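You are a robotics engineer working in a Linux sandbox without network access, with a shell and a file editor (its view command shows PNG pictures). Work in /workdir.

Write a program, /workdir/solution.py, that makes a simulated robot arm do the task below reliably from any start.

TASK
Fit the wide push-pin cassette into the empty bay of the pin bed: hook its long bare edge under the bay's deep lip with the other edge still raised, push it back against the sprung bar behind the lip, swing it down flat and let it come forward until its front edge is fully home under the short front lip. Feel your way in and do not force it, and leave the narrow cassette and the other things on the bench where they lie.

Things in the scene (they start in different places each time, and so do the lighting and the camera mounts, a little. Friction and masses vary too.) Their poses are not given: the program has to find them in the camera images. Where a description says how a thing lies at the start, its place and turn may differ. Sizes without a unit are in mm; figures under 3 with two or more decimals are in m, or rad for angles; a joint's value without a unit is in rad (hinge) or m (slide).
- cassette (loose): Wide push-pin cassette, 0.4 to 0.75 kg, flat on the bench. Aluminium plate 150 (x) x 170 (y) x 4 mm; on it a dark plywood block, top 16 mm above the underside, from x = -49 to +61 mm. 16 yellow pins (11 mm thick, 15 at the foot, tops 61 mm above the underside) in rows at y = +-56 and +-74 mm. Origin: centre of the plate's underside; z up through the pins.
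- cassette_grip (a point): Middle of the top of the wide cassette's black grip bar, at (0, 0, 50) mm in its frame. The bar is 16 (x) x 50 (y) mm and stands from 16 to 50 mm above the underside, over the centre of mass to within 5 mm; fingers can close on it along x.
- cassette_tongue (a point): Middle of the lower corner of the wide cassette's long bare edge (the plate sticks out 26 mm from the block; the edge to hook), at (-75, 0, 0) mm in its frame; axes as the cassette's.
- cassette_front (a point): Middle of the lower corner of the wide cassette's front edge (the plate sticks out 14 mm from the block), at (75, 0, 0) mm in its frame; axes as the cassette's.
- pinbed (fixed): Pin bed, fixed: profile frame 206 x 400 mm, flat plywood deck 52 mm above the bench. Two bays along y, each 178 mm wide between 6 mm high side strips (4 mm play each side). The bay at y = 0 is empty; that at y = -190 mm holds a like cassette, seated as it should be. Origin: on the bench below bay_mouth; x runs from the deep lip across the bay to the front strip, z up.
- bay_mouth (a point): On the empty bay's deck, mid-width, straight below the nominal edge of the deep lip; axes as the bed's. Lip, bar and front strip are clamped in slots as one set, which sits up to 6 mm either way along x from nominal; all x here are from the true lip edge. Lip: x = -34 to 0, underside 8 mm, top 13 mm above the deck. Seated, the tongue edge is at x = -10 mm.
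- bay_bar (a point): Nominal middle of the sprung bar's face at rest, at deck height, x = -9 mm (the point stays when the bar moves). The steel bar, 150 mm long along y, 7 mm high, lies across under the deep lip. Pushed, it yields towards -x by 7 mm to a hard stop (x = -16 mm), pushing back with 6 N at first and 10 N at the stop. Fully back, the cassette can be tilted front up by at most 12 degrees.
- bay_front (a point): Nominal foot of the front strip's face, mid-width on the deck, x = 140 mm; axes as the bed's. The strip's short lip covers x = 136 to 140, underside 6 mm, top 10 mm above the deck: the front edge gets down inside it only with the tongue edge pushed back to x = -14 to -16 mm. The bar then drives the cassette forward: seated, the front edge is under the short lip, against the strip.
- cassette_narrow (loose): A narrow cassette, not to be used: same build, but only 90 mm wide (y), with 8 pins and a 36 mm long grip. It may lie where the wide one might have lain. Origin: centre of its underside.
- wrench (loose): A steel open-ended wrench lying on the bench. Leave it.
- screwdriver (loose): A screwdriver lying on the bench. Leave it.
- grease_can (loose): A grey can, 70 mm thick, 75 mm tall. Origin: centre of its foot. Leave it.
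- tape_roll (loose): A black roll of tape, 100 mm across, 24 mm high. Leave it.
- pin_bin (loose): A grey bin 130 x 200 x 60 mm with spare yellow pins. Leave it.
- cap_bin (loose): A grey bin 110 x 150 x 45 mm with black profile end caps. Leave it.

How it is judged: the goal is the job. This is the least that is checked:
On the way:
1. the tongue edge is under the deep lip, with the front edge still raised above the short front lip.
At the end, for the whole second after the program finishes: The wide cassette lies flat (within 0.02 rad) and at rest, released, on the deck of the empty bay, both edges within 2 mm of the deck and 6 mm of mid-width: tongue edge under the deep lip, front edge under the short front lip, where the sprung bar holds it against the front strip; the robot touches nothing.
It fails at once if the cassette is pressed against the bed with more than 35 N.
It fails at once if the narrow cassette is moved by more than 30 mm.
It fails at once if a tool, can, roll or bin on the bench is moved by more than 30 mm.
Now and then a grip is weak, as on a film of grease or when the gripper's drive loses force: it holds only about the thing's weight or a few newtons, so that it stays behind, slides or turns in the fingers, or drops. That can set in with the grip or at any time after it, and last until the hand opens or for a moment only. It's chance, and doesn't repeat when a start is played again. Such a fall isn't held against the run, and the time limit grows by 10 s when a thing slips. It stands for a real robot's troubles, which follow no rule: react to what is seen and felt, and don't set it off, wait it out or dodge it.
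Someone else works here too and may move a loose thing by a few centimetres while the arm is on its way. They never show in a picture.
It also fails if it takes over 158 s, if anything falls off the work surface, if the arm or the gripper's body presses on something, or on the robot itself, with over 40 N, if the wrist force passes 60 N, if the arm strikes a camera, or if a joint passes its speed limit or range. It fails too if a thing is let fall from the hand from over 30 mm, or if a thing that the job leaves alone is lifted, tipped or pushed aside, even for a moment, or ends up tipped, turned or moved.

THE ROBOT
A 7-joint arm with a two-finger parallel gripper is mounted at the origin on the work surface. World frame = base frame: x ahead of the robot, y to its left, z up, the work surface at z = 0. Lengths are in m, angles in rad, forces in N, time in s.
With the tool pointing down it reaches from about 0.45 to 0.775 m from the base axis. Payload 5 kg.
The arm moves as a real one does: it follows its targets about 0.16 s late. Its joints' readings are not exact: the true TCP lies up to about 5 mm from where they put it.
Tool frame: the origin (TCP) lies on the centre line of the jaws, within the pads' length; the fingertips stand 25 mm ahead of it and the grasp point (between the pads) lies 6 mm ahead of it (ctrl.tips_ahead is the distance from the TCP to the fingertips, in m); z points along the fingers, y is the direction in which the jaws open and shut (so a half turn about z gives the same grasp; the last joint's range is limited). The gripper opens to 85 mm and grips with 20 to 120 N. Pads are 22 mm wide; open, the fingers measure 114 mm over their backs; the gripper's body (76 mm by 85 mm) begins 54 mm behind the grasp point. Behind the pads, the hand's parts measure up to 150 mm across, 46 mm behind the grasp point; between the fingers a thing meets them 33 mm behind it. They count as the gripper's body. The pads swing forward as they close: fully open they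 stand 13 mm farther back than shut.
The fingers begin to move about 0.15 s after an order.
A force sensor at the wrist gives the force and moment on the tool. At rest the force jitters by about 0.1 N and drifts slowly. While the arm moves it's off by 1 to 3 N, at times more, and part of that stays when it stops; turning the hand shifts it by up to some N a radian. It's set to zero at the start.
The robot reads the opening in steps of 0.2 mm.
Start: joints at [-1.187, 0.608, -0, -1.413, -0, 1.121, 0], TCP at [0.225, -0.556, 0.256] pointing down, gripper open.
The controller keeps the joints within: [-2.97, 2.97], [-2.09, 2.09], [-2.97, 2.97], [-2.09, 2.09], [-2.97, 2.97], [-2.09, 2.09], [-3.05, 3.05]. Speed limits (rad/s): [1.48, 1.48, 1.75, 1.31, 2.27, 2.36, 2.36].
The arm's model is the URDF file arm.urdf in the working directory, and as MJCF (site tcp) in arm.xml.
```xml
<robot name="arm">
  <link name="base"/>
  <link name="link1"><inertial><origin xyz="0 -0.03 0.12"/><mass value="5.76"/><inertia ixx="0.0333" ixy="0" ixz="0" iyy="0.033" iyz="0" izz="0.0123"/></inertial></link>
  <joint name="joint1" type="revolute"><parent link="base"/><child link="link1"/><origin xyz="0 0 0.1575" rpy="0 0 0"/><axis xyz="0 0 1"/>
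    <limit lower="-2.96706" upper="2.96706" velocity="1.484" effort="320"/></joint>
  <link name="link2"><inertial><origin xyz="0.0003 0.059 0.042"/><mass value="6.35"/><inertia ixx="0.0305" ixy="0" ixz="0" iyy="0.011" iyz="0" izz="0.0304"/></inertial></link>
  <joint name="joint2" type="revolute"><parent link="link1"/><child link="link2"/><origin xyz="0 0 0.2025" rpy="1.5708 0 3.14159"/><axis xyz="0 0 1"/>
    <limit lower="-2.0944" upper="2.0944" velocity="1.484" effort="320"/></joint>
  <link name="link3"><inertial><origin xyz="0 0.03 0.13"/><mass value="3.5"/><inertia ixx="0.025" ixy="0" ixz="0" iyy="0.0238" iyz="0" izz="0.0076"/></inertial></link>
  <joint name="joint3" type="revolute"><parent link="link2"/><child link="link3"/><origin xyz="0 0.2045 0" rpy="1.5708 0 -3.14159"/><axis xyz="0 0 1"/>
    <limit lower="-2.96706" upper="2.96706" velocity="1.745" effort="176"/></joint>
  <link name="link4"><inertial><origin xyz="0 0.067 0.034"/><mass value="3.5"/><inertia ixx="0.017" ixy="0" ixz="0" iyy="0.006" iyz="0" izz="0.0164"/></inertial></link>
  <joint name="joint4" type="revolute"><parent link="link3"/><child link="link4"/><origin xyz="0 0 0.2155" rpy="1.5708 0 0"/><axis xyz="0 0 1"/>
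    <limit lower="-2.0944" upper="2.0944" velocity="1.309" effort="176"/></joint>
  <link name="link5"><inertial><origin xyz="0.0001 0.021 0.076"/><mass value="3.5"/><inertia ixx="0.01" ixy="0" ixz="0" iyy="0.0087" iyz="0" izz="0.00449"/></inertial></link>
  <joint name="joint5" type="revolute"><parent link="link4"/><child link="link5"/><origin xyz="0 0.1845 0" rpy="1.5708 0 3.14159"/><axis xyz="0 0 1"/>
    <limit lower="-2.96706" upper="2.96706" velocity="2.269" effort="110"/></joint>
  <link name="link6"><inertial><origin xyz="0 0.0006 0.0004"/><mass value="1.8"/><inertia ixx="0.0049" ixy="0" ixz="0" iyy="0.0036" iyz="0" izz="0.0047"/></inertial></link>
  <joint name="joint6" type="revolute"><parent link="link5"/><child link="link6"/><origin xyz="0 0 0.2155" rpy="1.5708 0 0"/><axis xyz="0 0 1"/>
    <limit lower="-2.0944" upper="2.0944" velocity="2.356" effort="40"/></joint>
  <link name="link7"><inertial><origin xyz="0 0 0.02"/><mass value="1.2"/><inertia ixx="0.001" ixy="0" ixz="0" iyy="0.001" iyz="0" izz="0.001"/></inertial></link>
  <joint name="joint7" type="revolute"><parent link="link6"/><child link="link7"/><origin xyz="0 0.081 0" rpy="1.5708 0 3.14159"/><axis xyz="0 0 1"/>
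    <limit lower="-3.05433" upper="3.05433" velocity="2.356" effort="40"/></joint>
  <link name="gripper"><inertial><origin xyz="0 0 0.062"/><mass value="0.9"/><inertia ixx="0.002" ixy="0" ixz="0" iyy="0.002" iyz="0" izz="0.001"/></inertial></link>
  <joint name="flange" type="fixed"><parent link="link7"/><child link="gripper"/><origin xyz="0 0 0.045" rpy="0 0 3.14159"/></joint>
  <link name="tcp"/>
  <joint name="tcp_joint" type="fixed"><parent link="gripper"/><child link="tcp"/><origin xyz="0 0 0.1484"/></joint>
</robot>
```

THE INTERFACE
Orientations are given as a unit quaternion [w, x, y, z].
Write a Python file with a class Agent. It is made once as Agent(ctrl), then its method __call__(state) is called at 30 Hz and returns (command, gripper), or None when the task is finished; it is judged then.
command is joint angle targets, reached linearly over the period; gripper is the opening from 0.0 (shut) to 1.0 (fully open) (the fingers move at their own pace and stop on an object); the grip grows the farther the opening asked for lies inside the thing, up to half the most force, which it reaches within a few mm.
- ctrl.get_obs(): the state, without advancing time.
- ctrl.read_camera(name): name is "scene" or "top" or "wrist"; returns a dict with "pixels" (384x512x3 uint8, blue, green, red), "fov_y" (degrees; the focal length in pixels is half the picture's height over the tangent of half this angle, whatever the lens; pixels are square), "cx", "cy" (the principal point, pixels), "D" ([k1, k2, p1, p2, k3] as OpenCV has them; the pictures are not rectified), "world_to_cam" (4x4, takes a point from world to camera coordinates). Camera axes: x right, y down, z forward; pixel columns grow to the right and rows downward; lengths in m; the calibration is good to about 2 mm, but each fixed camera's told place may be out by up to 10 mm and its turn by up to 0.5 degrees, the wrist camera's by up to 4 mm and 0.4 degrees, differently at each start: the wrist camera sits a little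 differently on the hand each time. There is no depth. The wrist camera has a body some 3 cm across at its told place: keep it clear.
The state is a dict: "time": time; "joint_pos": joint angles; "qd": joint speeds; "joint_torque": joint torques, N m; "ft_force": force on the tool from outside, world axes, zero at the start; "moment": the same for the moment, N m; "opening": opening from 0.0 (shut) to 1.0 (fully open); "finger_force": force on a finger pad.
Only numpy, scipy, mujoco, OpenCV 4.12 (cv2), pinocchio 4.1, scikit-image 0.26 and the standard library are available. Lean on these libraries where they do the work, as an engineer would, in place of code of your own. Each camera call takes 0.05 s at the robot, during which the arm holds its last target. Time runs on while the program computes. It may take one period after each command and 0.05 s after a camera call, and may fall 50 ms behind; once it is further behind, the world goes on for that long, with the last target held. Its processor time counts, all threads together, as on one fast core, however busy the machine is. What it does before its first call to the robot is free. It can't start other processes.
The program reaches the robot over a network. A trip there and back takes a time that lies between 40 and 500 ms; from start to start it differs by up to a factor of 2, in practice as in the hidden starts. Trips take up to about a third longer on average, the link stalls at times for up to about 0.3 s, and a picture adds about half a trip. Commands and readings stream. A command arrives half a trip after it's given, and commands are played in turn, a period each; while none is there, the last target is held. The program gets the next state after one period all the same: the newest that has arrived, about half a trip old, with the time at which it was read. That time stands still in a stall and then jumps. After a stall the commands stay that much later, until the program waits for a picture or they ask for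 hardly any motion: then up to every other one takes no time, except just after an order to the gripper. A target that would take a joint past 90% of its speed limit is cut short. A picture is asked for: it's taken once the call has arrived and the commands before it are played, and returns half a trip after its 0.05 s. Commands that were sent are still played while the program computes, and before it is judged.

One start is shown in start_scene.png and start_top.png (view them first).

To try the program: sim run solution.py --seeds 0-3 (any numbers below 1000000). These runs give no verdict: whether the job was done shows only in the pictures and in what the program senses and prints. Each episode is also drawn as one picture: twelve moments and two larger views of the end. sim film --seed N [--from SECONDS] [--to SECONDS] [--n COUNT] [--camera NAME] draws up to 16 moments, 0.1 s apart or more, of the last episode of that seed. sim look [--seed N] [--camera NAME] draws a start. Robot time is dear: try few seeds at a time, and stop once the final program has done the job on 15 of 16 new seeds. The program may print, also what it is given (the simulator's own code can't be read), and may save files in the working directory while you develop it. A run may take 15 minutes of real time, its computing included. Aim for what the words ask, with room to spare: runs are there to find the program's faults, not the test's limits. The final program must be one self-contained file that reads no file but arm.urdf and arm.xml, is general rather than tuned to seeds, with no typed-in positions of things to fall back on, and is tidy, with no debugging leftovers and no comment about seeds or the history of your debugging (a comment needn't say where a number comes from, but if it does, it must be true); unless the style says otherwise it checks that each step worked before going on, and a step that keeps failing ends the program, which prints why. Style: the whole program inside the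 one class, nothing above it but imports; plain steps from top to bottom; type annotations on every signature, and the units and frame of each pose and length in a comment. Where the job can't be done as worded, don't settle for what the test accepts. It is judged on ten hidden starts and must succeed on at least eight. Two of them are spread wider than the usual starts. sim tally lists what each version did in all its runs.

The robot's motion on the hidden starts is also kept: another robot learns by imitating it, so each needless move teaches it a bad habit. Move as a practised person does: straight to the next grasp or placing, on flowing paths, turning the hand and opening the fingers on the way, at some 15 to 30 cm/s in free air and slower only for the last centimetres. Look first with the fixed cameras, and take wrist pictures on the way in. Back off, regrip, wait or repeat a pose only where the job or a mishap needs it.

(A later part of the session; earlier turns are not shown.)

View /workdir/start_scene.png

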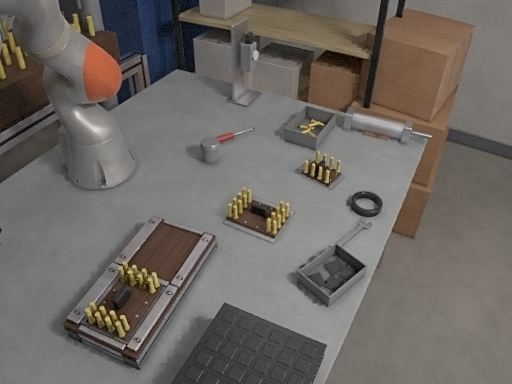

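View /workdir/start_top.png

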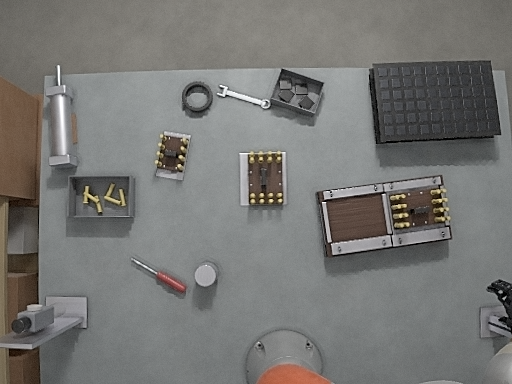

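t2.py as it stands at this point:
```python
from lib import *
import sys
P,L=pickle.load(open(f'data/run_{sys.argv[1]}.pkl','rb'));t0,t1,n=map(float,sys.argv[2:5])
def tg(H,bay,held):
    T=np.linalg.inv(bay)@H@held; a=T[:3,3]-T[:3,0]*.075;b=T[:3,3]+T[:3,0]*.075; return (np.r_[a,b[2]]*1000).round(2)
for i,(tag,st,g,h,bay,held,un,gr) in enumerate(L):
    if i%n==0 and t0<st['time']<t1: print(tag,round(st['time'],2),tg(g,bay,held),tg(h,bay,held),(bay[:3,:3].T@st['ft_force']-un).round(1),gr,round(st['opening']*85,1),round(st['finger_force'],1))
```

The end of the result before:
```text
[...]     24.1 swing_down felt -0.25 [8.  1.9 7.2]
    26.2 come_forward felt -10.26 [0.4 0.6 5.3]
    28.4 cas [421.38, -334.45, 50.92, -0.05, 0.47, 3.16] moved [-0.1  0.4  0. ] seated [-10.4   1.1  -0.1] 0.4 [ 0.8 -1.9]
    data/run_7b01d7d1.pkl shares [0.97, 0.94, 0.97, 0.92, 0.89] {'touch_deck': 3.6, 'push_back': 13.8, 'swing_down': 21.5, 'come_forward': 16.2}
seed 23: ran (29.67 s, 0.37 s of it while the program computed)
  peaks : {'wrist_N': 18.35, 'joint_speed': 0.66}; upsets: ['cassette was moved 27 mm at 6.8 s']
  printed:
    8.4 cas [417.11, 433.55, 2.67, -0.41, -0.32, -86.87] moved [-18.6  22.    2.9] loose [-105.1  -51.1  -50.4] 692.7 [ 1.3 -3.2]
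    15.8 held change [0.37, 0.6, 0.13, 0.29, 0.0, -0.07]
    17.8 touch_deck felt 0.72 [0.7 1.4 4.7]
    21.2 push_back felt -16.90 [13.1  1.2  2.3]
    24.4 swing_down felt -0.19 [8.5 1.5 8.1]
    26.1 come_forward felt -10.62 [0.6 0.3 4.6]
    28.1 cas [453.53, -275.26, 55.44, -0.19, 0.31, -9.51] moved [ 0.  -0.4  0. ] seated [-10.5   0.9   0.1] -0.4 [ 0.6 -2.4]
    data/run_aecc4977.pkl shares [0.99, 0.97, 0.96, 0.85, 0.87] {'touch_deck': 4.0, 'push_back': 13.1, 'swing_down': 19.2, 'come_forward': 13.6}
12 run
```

```bash
cd /workdir; python t2.py 47a9ed7d 9.8 12.6 3; ls -t pics/film* | head -14; cat > fault.txt <<'E'

Base2=Agent
class Agent(Base2):
    done=False; n=0
    def __call__(s,st):
        r=super().__call__(st)
        if r is None or s.done: return r
        if s.n or COND: s.n+=1
        if s.n and s.gripper>.5: s.done=True; return r
        if s.n: return r[0],(OPEN if s.n<DUR else r[1])
        return r
E
cat > inj.sh <<'E'
sed "s/COND/($2)/; s/OPEN/$3/; s/DUR/$4/" fault.txt > f_$1.txt; cat solution.py devtail.txt f_$1.txt > dev_$1.py; sim run dev_$1.py --seeds $1 | sed 's/(forces smoothed.*limit)//'
E
Y="s.apply(np.linalg.inv(s.bay),s.hand[:3,3])[1]"
sh inj.sh 30 "s.tag=='carry' and $Y<0.17" 0.3 8
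sh inj.sh 31 "s.tag=='carry' and $Y<0.04" 0.3 8
sh inj.sh 32 "s.tag=='push_back' and s.stance[0]<-0.005" 0.186 999
sh inj.sh 33 "s.tag=='swing_down' and s.stance[2]<0.006" 0.186 999
```

```text
grasp 9.91 [-115.11  552.55  -50.18  -51.07] [-114.78  553.46    4.61    3.81] [0. 0. 0.] 0.0 85.1 0.0
grasp 9.97 [-115.11  552.55  -50.18  -51.07] [-114.88  553.03   -5.54   -6.39] [0. 0. 0.] 0.0 85.1 0.0
grasp 10.12 [-115.11  552.55  -50.18  -51.07] [-115.04  552.67  -27.56  -28.47] [0. 0. 0.] 0.0 85.1 0.0
grasp 10.22 [-115.11  552.55  -50.18  -51.07] [-115.09  552.59  -38.3   -39.22] [0. 0. 0.] 0.0 81.5 0.0
grasp 10.29 [-115.11  552.55  -50.18  -51.07] [-115.15  552.52  -43.6   -44.53] [0. 0. 0.] 0.0 72.8 0.0
grasp 10.39 [-115.11  552.55  -50.18  -51.07] [-115.19  552.48  -48.    -48.94] [0. 0. 0.] 0.0 58.7 0.0
grasp 10.49 [-115.11  552.55  -50.18  -51.07] [-115.15  552.5   -49.52  -50.44] [0. 0. 0.] 0.0 43.7 0.0
grasp 10.6 [-115.11  552.55  -50.18  -51.07] [-115.13  552.53  -50.    -50.9 ] [0.1 0.4 0. ] 0.0 26.8 0.0
carry 10.71 [-115.11  552.55  -48.87  -49.76] [-115.27  552.57  -49.96  -50.91] [-4.  -1.1  4.3] 0.0 15.0 58.9
carry 10.79 [-115.11  552.55  -42.18  -43.07] [-115.28  552.56  -49.98  -50.93] [-4.1 -1.6  9.1] 0.0 15.0 59.8
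carry 10.92 [-115.11  552.55  -30.57  -31.47] [-115.26  552.57  -50.05  -50.98] [-3.5 -1.1  5.6] 0.0 15.0 59.6
carry 11.02 [-115.11  552.55  -15.42  -16.31] [-115.27  552.55  -50.14  -51.07] [-2.7 -0.3  2.4] 0.0 15.5 25.4
carry 11.12 [-115.12  552.55    1.5     0.6 ] [-115.27  552.56  -50.14  -51.08] [-2.6 -0.4  2.5] 0.0 15.5 24.8
carry 11.18 [-115.07  552.5    18.17   17.27] [-115.27  552.55  -50.14  -51.08] [-2.7 -0.3  2.4] 0.0 15.5 24.8
carry 11.31 [-113.58  550.92   32.59   31.77] [-115.29  552.53  -50.1   -51.04] [-1.7  0.4 -1.2] 0.0 15.5 24.4
carry 11.43 [-110.01  547.1    43.06   42.39] [-115.27  552.45  -48.03  -48.98] [-0.5 -0.1 -2.4] 0.0 15.5 22.7
carry 11.44 [-104.49  541.03   48.31   47.9 ] [-115.27  552.44  -47.32  -48.27] [-0.4 -0.2 -2.5] 0.0 15.5 22.1
carry 11.54 [-97.15 532.69  48.68  48.61] [-115.25  552.44  -40.8   -41.75] [ 0.   0.3 -2. ] 0.0 15.5 17.7
carry 11.71 [-88.22 522.06  48.47  48.83] [-115.18  552.5   -20.91  -21.87] [-0.4  0.3 -2.2] 0.0 13.9 23.1
set_down 11.82 [-80.4  512.19  48.47  48.83] [-115.03  552.64   -3.87   -4.78] [ 0.8 -0.2 -0.5] 0.0 0.2 0.0
set_down 11.92 [-77.27 508.24  48.47  48.83] [-114.78  552.51   12.3    11.42] [-0.2  0.6  0.2] 0.0 0.0 0.0
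release 11.92 [-77.27 508.24  48.47  48.83] [-114.78  552.51   12.3    11.42] [-0.2  0.6  0.2] 1.0 0.0 0.0
release 12.11 [-77.27 508.24  48.47  48.83] [-111.45  548.98   36.55   35.86] [-0.7  1.1  0.9] 1.0 0.0 0.0
release 12.22 [-77.27 508.24  48.47  48.83] [-107.01  544.08   44.24   43.75] [-0.2  0.3  1. ] 1.0 0.0 0.0
look_at_cassette 12.32 [-77.27 508.24  49.77  50.12] [-100.93  537.22   47.28   47.07] [ 0.5 -0.2  0.3] 1.0 0.0 0.0
look_at_cassette 12.38 [-77.27 508.24  55.92  56.28] [-97.41 533.16  48.01  47.96] [-0.3  0.4  0.1] 1.0 0.0 0.0
look_at_cassette 12.47 [-77.28 508.24  64.75  65.11] [-92.97 527.81  48.35  48.46] [-0.6  0.9  0.2] 1.0 0.0 0.0
pics/film_34_23.png
pics/film_34_22.png
pics/film_34_21.png
pics/film_34_20.png
pics/film_34_19.png
pics/film_34_18.png
pics/film_34_17.png
pics/film_34_16.png
pics/film_34_15.png
pics/film_34_14.png
pics/film_34_13.png
pics/film_34_12.png
pics/film_22_11.png
pics/film_22_10.png
seed 30: ran (43.03 s, 2.63 s of it while the program computed)
  peaks : {'wrist_N': 21.25, 'joint_speed': 0.39}
  printed:
    4.4 bay [386.85, -268.45, 49.03, -0.04, -0.0, 1.67] side -1
    6.9 cas [613.46, 34.8, -1.84, -0.62, 0.19, 11.74] moved [ 7.1  1.3 -1.7] loose [161.5 -50.4 -50.9] 296.6 [ 1.7 -3.5]
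    10.9 s: the grip bar is no longer between the pads.
    17.6 cas [515.67, -189.05, 59.18, -0.63, -1.42, -6.63] moved [-58.6 -86.5 -38.4] loose [56.9  8.4 12.1] 75.6 [ 1.7 -0.9]
    21.2 s: the grip bar is no longer between the pads.
    23.7 cas [516.19, -187.44, 59.47, -0.14, -2.55, -6.68] moved [  0.5   1.6 -33.2] loose [57.5  7.2 13.8] 77.2 [ 1.7 -2.3]
    27.9 held change [-0.2, 0.04, -0.55, 0.07, -0.0, 0.11]
    30.4 touch_deck felt 0.37 [0.9 1.8 4.1]
    33.7 push_back felt -16.10 [13.   2.2  1.5]
    37.4 swing_down felt -0.37 [8.1 2.9 8.2]
    39.2 come_forward felt -10.58 [0.7 1.  5.3]
    41.4 cas [451.64, -267.04, 50.88, -0.07, -0.02, 1.56] moved [ 0.4 -0.5  0.8] seated [-10.2   1.2   1.2] -0.5 [ 0.8 -2.6]
    The cassette is seated.
    data/run_23be7f8e.pkl shares [0.88, 0.94, 0.93, 0.47, 0.49, 0.48, 0.48, 0.14, 0.25, 0.04, 0.04, 0.21, 0.29, 0.2, 0.25, 0.22, 0.32, 0.28, 0.36, 0.3, 0.3, 0.88, 0.29, 0.3, 0.95, 0.94, 0.91] {'set_down': 2.4, 'touch_deck': 4.2, 'push_back': 12.3, 'swing_down': 21.8, 'come_forward': 13.5}
seed 30 drawn, picture: /workdir/pics/film_35_30.png
1 run
seed 31: ran (37.23 s, 0.54 s of it while the program computed)
  peaks : {'wrist_N': 19.83, 'joint_speed': 0.36}; upsets: ['cassette was moved 18 mm at 7.3 s']
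  printed:
    4.5 bay [446.97, -284.17, 51.07, 0.02, 0.01, -1.41] side -1
    8.5 cas [558.67, 370.61, 0.04, 0.21, 0.57, 75.26] moved [-10.9   7.3   0.1] loose [ 78.3 -50.5 -52.1] 657.3 [ 1.6 -2.5]
    15.8 held change [8.1, 27.89, -33.77, 0.7, -0.04, 3.41]
    15.9 s: the grip bar is no longer between the pads.
    18.1 cas [540.56, -255.95, 60.21, 0.23, -1.14, 2.43] moved [ 1.4  2.6 -7.3] loose [18.1  7.6 10.6] 30.5 [ 1.7 -1.9]
    21.8 held change [-15.66, -0.52, -0.33, -0.33, -0.0, -0.54]
    24.3 touch_deck felt 0.52 [0.7 0.7 4.3]
    27.3 push_back felt -15.73 [13.2  1.3  1.4]
    31.1 swing_down felt -0.54 [7.6 2.1 9.5]
    33.4 come_forward felt -9.75 [1.  0.8 4.3]
    35.6 cas [511.35, -285.59, 51.77, 0.14, 0.95, -1.42] moved [-0.8  0.2 -0.4] seated [-10.6   1.1  -1.3] 0.2 [ 0.7 -1.3]
    The cassette is seated.
    data/run_137fa8f6.pkl shares [0.95, 0.93, 0.93, 0.37, 0.84, 0.91, 0.9, 0.91] {'touch_deck': 5.8, 'set_down': 0.2, 'push_back': 13.1, 'swing_down': 20.2, 'come_forward': 16.6}
seed 31 drawn, picture: /workdir/pics/film_36_31.png
1 run
seed 32: ran (29.72 s, 0.35 s of it while the program computed)
  peaks : {'wrist_N': 17.65, 'joint_speed': 0.74}
  printed:
    5.3 bay [430.79, -141.17, 52.32, 0.0, 0.0, -4.95] side -1
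    8.8 cas [540.3, 216.71, 1.6, 0.35, -0.4, -162.88] moved [  1.  -21.2   1.6] loose [147.8 -51.2 -50.2] 366.0 [ 1.6 -1.3]
    14.6 held change [0.04, 0.32, -0.72, -0.13, -0.0, -0.33]
    17.0 touch_deck felt 0.23 [0.4 0.3 4.2]
    21.1 push_back felt -16.83 [13.4  0.7  6.8]
    24.2 swing_down felt -0.31 [ 8.1  0.6 10.2]
    26.0 come_forward felt -10.77 [0.8 0.2 6.4]
    28.1 cas [495.15, -146.86, 53.89, -0.04, 0.21, -4.96] moved [ 0.4 -0.2  0.6] seated [-10.4   1.3   0.8] -0.1 [ 0.8 -1.3]
    The cassette is seated.
    data/run_a7932953.pkl shares [0.92, 0.94, 0.93, 0.94, 0.94] {'touch_deck': 3.8, 'push_back': 14.7, 'swing_down': 19.4, 'come_forward': 15.8}
seed 32 drawn, picture: /workdir/pics/film_37_32.png
1 run
seed 33: ran (26.34 s, 0.37 s of it while the program computed)
  peaks : {'wrist_N': 18.44, 'joint_speed': 0.75}; upsets: ['cassette was moved 18 mm at 5.8 s']
  printed:
    4.3 bay [391.91, -278.48, 49.84, -0.01, 0.01, -6.56] side -1
    7.0 cas [501.98, -1.16, -1.24, -0.03, -0.23, 147.73] moved [20.9  2.4 -1.2] loose [145.3 -51.3 -50.7] 288.1 [ 1.5 -1.8]
    12.2 held change [-0.58, 0.18, 0.19, 0.06, 0.0, -0.21]
    14.2 touch_deck felt 0.93 [0.3 1.  4.3]
    17.7 push_back felt -16.64 [13.5  2.   1.9]
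    20.9 swing_down felt -0.15 [8.8 1.7 8. ]
    22.7 come_forward felt -10.97 [0.6 0.7 4.6]
    24.7 cas [455.65, -285.83, 51.55, 0.06, 0.26, -6.53] moved [ 0.1 -0.  -0. ] seated [-10.8   0.8   0.2] -0.0 [ 0.7 -1.5]
    The cassette is seated.
    data/run_d5dc7224.pkl shares [0.96, 0.97, 0.94, 0.91, 0.89] {'touch_deck': 3.9, 'push_back': 13.6, 'swing_down': 18.8, 'come_forward': 12.2}
seed 33 drawn, picture: /workdir/pics/film_38_33.png
1 run
```

View /workdir/pics/film_35_30.png

```bash
cd /workdir; python t2.py 23be7f8e 10.3 22 6; python t2.py 137fa8f6 14.3 22 6;  python t2.py a7932953 17.5 21.3 10
```

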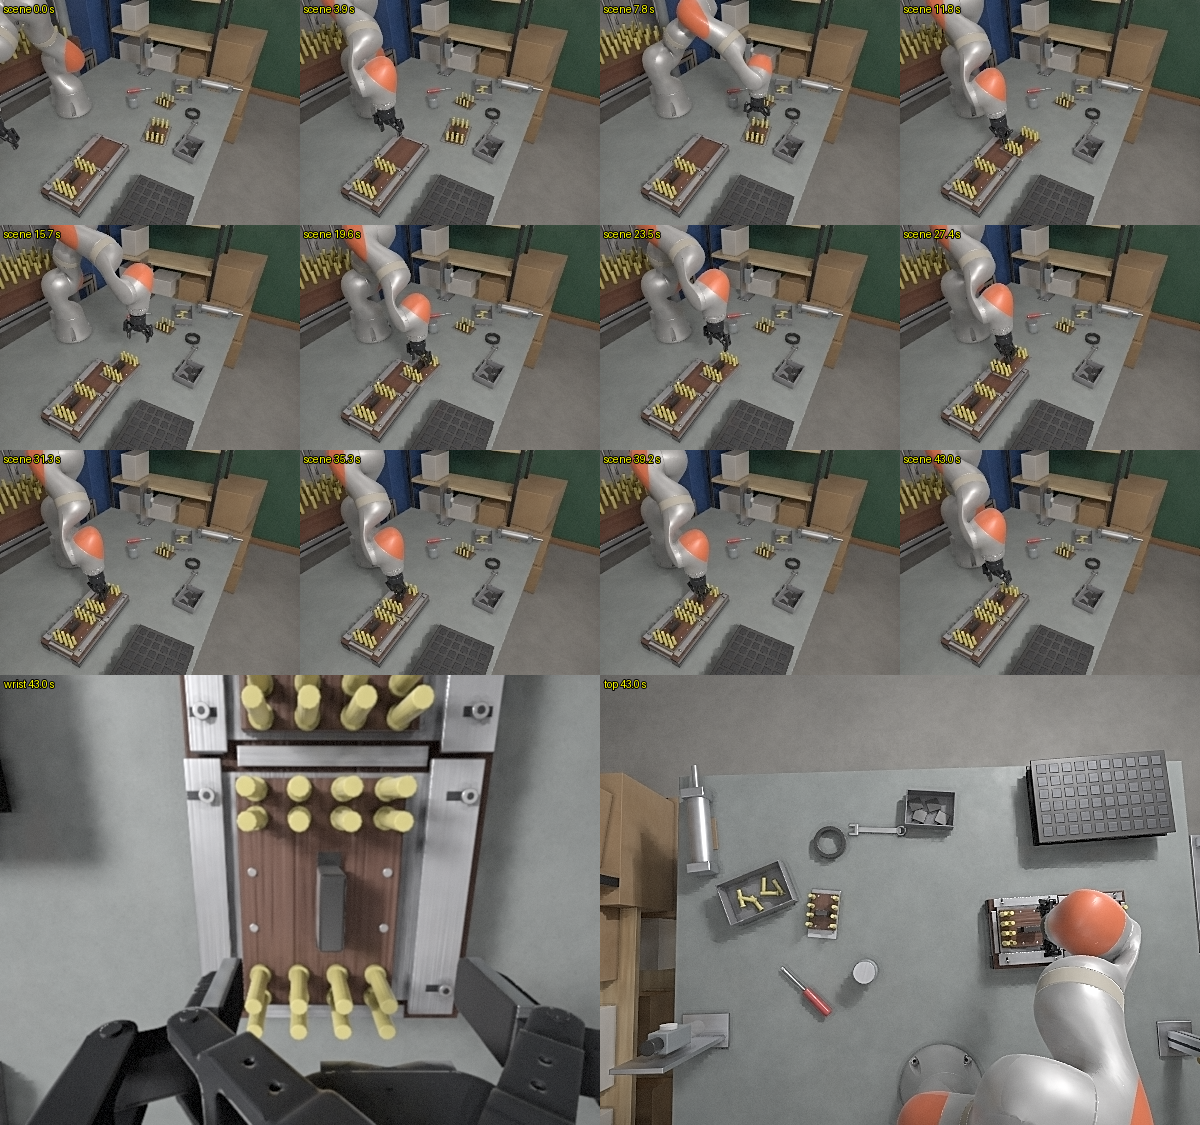

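```text
carry 10.32 [107.06 131.68  44.68  52.98] [158.96 271.37  39.23  39.41] [ 0.4  1.5 -4.2] 0.0 15.0 58.5
carry 10.49 [78.28 84.57 43.14 54.58] [153.45 249.08  46.48  47.86] [-0.7 -1.2 -4.3] 0.0 15.0 58.5
carry 10.72 [48.82 45.83 41.78 56.03] [140.23 206.77  46.65  50.38] [-0.8  0.7 -6.5] 0.0 15.0 58.5
carry 10.93 [24.   18.42 40.75 57.17] [119.57 156.6   45.29  52.  ] [ 0.6 -0.6 -0.2] 0.0 18.5 0.0
set_down 11.12 [11.03  4.64 40.74 57.16] [ 93.36 107.71  43.92  53.78] [-0.5 -0.5 -0.1] 0.0 25.4 0.0
release 11.32 [11.03  4.64 40.74 57.16] [65.76 66.7  42.64 55.51] [4.1 5.  3.7] 1.0 6.9 58.5
look_at_cassette 11.52 [11.03  4.64 42.05 58.47] [37.73 33.18 41.34 56.6 ] [1.6 4.  1.4] 1.0 6.7 58.5
look_at_cassette 11.7 [11.03  4.63 60.25 76.67] [18.48 12.48 40.84 57.09] [1.1 2.3 0.7] 1.0 6.7 58.5
look_at_cassette 11.91 [ 11.03   4.61  91.62 108.04] [11.76  5.42 40.75 57.16] [-0.6 -0.4  0. ] 1.0 12.7 0.0
look_at_cassette 12.11 [ 17.41  10.8  121.22 136.81] [11.05  4.72 40.88 57.28] [ 0.2 -0.2 -0.2] 1.0 42.3 0.0
look_at_cassette 12.31 [ 44.83  40.35 135.78 147.66] [10.94  4.71 48.46 64.83] [-0.7  0.3 -0.7] 1.0 71.3 0.0
look_at_cassette 12.5 [ 79.94  86.59 138.38 145.03] [11.08  4.61 70.94 87.33] [-1.   0.1 -0.7] 1.0 85.1 0.0
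look_at_cassette 12.72 [106.84 131.24 140.67 142.72] [ 12.95   6.13 105.52 121.71] [-1.2 -1.   0.7] 1.0 85.1 0.0
look_at_cassette 12.93 [117.47 152.17 141.69 141.72] [ 30.    23.41 128.42 142.39] [-1.4 -0.8  1.8] 1.0 85.1 0.0
look_at_cassette 15.97 [117.56 152.35 149.65 149.66] [117.56 152.36 141.7  141.71] [ 0.  -0.2  0. ] 1.0 85.1 0.0
look_at_cassette 16.18 [117.56 152.33 175.33 175.34] [117.56 152.36 141.7  141.71] [-0.1 -0.2  0. ] 1.0 85.1 0.0
look_at_cassette 16.38 [117.56 152.31 204.6  204.61] [117.56 152.36 141.71 141.72] [-0.1 -0.2  0. ] 1.0 85.1 0.0
look_at_cassette 16.52 [117.56 152.3  220.97 220.98] [117.53 152.36 143.16 143.16] [-0.1 -0.5 -0.4] 1.0 85.1 0.0
grasp 17.72 [116.42 150.81 220.35 220.43] [117.57 152.3  221.68 221.7 ] [ 0.  -0.2  0.1] 1.0 85.1 0.0
grasp 17.95 [100.73 131.37 200.78 201.87] [117.56 152.3  221.7  221.71] [ 0.1 -0.1  0. ] 1.0 85.1 0.0
grasp 18.12 [ 75.48 103.97 162.17 164.79] [117.56 152.29 221.7  221.71] [ 0.1 -0.1  0. ] 1.0 85.1 0.0
grasp 18.37 [ 58.2   87.54 113.39 117.01] [117.03 151.56 221.01 221.08] [0.3 0.1 0.6] 1.0 85.1 0.0
grasp 18.57 [56.89 86.4  65.23 68.93] [111.93 144.97 214.95 215.31] [ 0.4 -1.3 -0. ] 1.0 85.1 0.0
grasp 18.76 [56.89 86.42 27.86 31.56] [102.8  133.55 202.73 203.8 ] [ 0.9 -0.   1.2] 1.0 85.1 0.0
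grasp 18.94 [56.89 86.44  9.45 13.15] [ 82.37 110.38 171.61 173.91] [ 0.8 -1.1  0. ] 0.0 85.1 0.0
grasp 19.17 [56.89 86.44  8.35 12.05] [ 61.83  90.08 119.44 122.88] [0. 0. 0.] 0.0 85.1 0.0
grasp 19.38 [56.89 86.44  8.35 12.05] [57.66 86.55 69.98 73.64] [0. 0. 0.] 0.0 85.1 0.0
grasp 19.53 [56.89 86.44  8.35 12.05] [57.13 86.39 38.88 42.53] [0. 0. 0.] 0.0 85.1 0.0
grasp 19.76 [56.89 86.44  8.35 12.05] [56.82 86.47 13.37 17.01] [0. 0. 0.] 0.0 72.8 0.0
grasp 19.93 [56.89 86.44  8.35 12.05] [56.84 86.46  9.   12.67] [0. 0. 0.] 0.0 47.5 0.0
carry 20.18 [56.89 86.44  9.66 13.36] [57.19 86.39  8.55 12.35] [0.3 0.7 6.8] 0.0 15.0 58.2
carry 20.33 [56.89 86.42 27.47 31.17] [57.22 86.37  8.54 12.36] [ 7.3 -0.3  2. ] 0.0 15.0 59.1
carry 20.57 [56.89 86.4  56.06 59.76] [57.3  86.36  8.47 12.31] [2.8 0.3 3.1] 0.0 15.3 38.3
carry 20.77 [47.98 69.28 76.64 83.01] [57.25 86.37  8.52 12.35] [ 3.6 -0.1 -0.4] 0.0 15.3 37.7
carry 20.97 [26.24 31.81 77.6  90.08] [56.83 86.48 14.64 18.31] [ 1.   0.2 -3.2] 0.0 15.3 30.2
carry 21.18 [ 7.65  3.74 75.31 92.64] [56.81 86.44 37.3  40.93] [ 0.3 -0.1 -3. ] 0.0 14.1 37.0
set_down 21.33 [-0.28 -5.42 75.31 92.64] [56.08 84.33 58.66 62.71] [1.2 1.3 1.2] 0.0 0.0 0.0
release 21.57 [-0.28 -5.42 75.31 92.64] [40.86 55.98 76.71 85.28] [-0.1  1.8  0.9] 1.0 0.0 0.0
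look_at_cassette 21.73 [-0.28 -5.42 76.61 93.94] [23.83 28.   76.86 89.97] [-0.3 -0.1 -0.2] 1.0 0.0 0.0
look_at_cassette 21.97 [ -0.28  -5.43  93.71 111.05] [ 5.1   1.23 75.49 92.39] [-1.2 -0.8  0.1] 1.0 0.0 0.0
carry 14.39 [17.87 16.72 40.32 57.61] [ 81.6  129.24  42.11  55.  ] [ 1.5 -0.7 -5.4] 0.0 15.0 58.5
carry 14.53 [ 9.08  5.15 40.1  57.88] [ 69.86 103.26  41.68  55.52] [ 1.1 -1.2 -5.1] 0.0 15.0 58.5
carry 14.78 [ 5.17  0.21 40.   58.  ] [47.03 60.92 40.95 56.38] [ 1.6 -1.4 -6.2] 0.0 15.0 58.5
set_down 15.99 [16.47 21.88  7.09 25.17] [17.23 23.42  7.41 25.49] [ 0.  -0.  -0.1] 0.0 0.0 0.0
release 16.18 [16.25 21.43  7.   25.08] [17.23 23.42  7.41 25.49] [-0.1 -0.  -0. ] 1.0 0.0 0.0
release 16.38 [16.25 21.43  7.   25.08] [17.23 23.43  7.41 25.49] [ 0.   0.  -0.2] 1.0 0.0 0.0
look_at_cassette 16.54 [16.25 21.43 14.86 32.94] [17.   22.95  7.31 25.39] [0.2 0.1 0.1] 1.0 0.0 0.0
look_at_cassette 16.75 [16.25 21.44 38.89 56.97] [16.35 21.65  7.04 25.12] [-0.  -0.2  0.1] 1.0 0.0 0.0
look_at_cassette 16.99 [18.06 27.77 63.68 77.39] [16.25 21.44  7.   25.08] [-0.2 -0.1  0.2] 1.0 27.0 0.0
look_at_cassette 17.15 [22.86 44.97 74.89 76.64] [16.18 21.47  8.69 26.74] [-0.2 -0.1 -1.1] 1.0 50.4 0.0
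grasp 18.25 [ 27.38  24.37 106.33 106.78] [ 28.98  24.14 109.4  109.47] [ 0.1  0.1 -0.1] 1.0 85.1 0.0
grasp 18.46 [19.64 25.32 84.   86.57] [ 28.99  24.19 109.44 109.46] [ 0.1  0.1 -0.1] 1.0 85.1 0.0
grasp 18.66 [18.05 25.52 50.65 53.65] [ 28.99  24.19 109.44 109.46] [ 0.2  0.1 -0. ] 1.0 85.1 0.0
grasp 18.82 [18.05 25.51 20.76 23.77] [ 28.96  24.15 109.34 109.39] [0.1 0.  0.2] 1.0 85.1 0.0
grasp 19.02 [18.05 25.5   7.7  10.71] [ 25.73  24.55 101.96 102.99] [ 0.8 -0.1  0.3] 0.0 85.1 0.0
grasp 19.26 [18.05 25.5   7.63 10.64] [19.18 25.3  71.19 73.94] [0. 0. 0.] 0.0 85.1 0.0
grasp 19.44 [18.05 25.5   7.63 10.64] [18.32 25.43 41.54 44.5 ] [0. 0. 0.] 0.0 85.1 0.0
grasp 19.66 [18.05 25.5   7.63 10.64] [18.03 25.53 15.38 18.34] [0. 0. 0.] 0.0 76.2 0.0
grasp 19.85 [18.05 25.5   7.63 10.64] [17.99 25.52  8.51 11.48] [0. 0. 0.] 0.0 48.9 0.0
grasp 20.05 [18.05 25.5   7.63 10.64] [18.49 25.44  7.85 11.01] [-1.   0.6  0.3] 0.0 17.5 1.7
carry 20.21 [18.05 25.51 18.85 21.86] [18.47 25.41  7.97 11.12] [-4.4  1.6  8.5] 0.0 15.0 58.4
carry 20.46 [18.05 25.52 45.64 48.65] [18.46 25.42  7.96 11.11] [-4.5  1.7  8.6] 0.0 15.0 58.4
carry 20.63 [15.17 19.73 70.22 76.61] [18.47 25.42  7.96 11.11] [-4.5  1.7  8.5] 0.0 15.0 58.4
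carry 20.84 [ 6.34  2.53 75.57 92.08] [18.49 25.6  11.76 14.92] [  2.7   1.  -12.2] 0.0 15.0 58.5
touch_deck 21.87 [-9.86  0.17 69.87 87.88] [-10.67   0.39  72.61  90.47] [0.3 0.  0.1] 0.0 15.0 58.6
push_back 17.73 [-3.24 -0.    0.7  18.7 ] [ 4.38  0.05  0.16 18.11] [-0.1 -0.2  0.2] 0.0 14.9 58.5
push_back 18.04 [-3.57 -0.    0.7  18.7 ] [-0.54  0.05  0.56 18.49] [-0.2 -0.1  0.1] 0.0 14.9 58.5
push_back 18.39 [-8.9 -0.   0.7 18.7] [-3.34  0.05  0.57 18.5 ] [ 0.1 -0.   0. ] 0.0 14.9 58.5
push_back 18.72 [-15.19  -0.     0.7   18.7 ] [-3.87  0.05  0.57 18.5 ] [0.3 0.  0.1] 0.0 14.9 58.5
push_back 19.05 [-16.72  -0.     0.7   18.7 ] [-8.65  0.04  0.57 18.5 ] [-0.1  0.2 -0.4] 0.0 15.8 4.9
push_back 19.38 [-16.89  -0.     0.7   18.7 ] [-13.67  -0.08   0.83  19.12] [8.2 0.6 4.3] 0.0 15.8 5.6
push_back 19.7 [-17.58  -0.     0.7   18.7 ] [-15.56  -0.1    0.85  19.2 ] [9.4 0.3 4.6] 0.0 15.8 5.8
push_back 20.06 [-18.13  -0.     0.7   18.7 ] [-15.85  -0.11   0.86  19.22] [9.5 0.2 4.8] 0.0 15.8 5.8
push_back 20.37 [-18.49  -0.     0.7   18.7 ] [-16.32  -0.11   0.87  19.23] [9.8 0.1 5.1] 0.0 15.8 5.9
push_back 20.52 [-18.98  -0.     0.7   18.7 ] [-16.65  -0.12   0.88  19.26] [10.5  0.3  5.7] 0.0 15.8 6.1
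push_back 21.05 [-19.17  -0.     0.7   18.7 ] [-16.81  -0.15   0.96  19.47] [13.   0.6  6.9] 0.0 15.8 6.9
```

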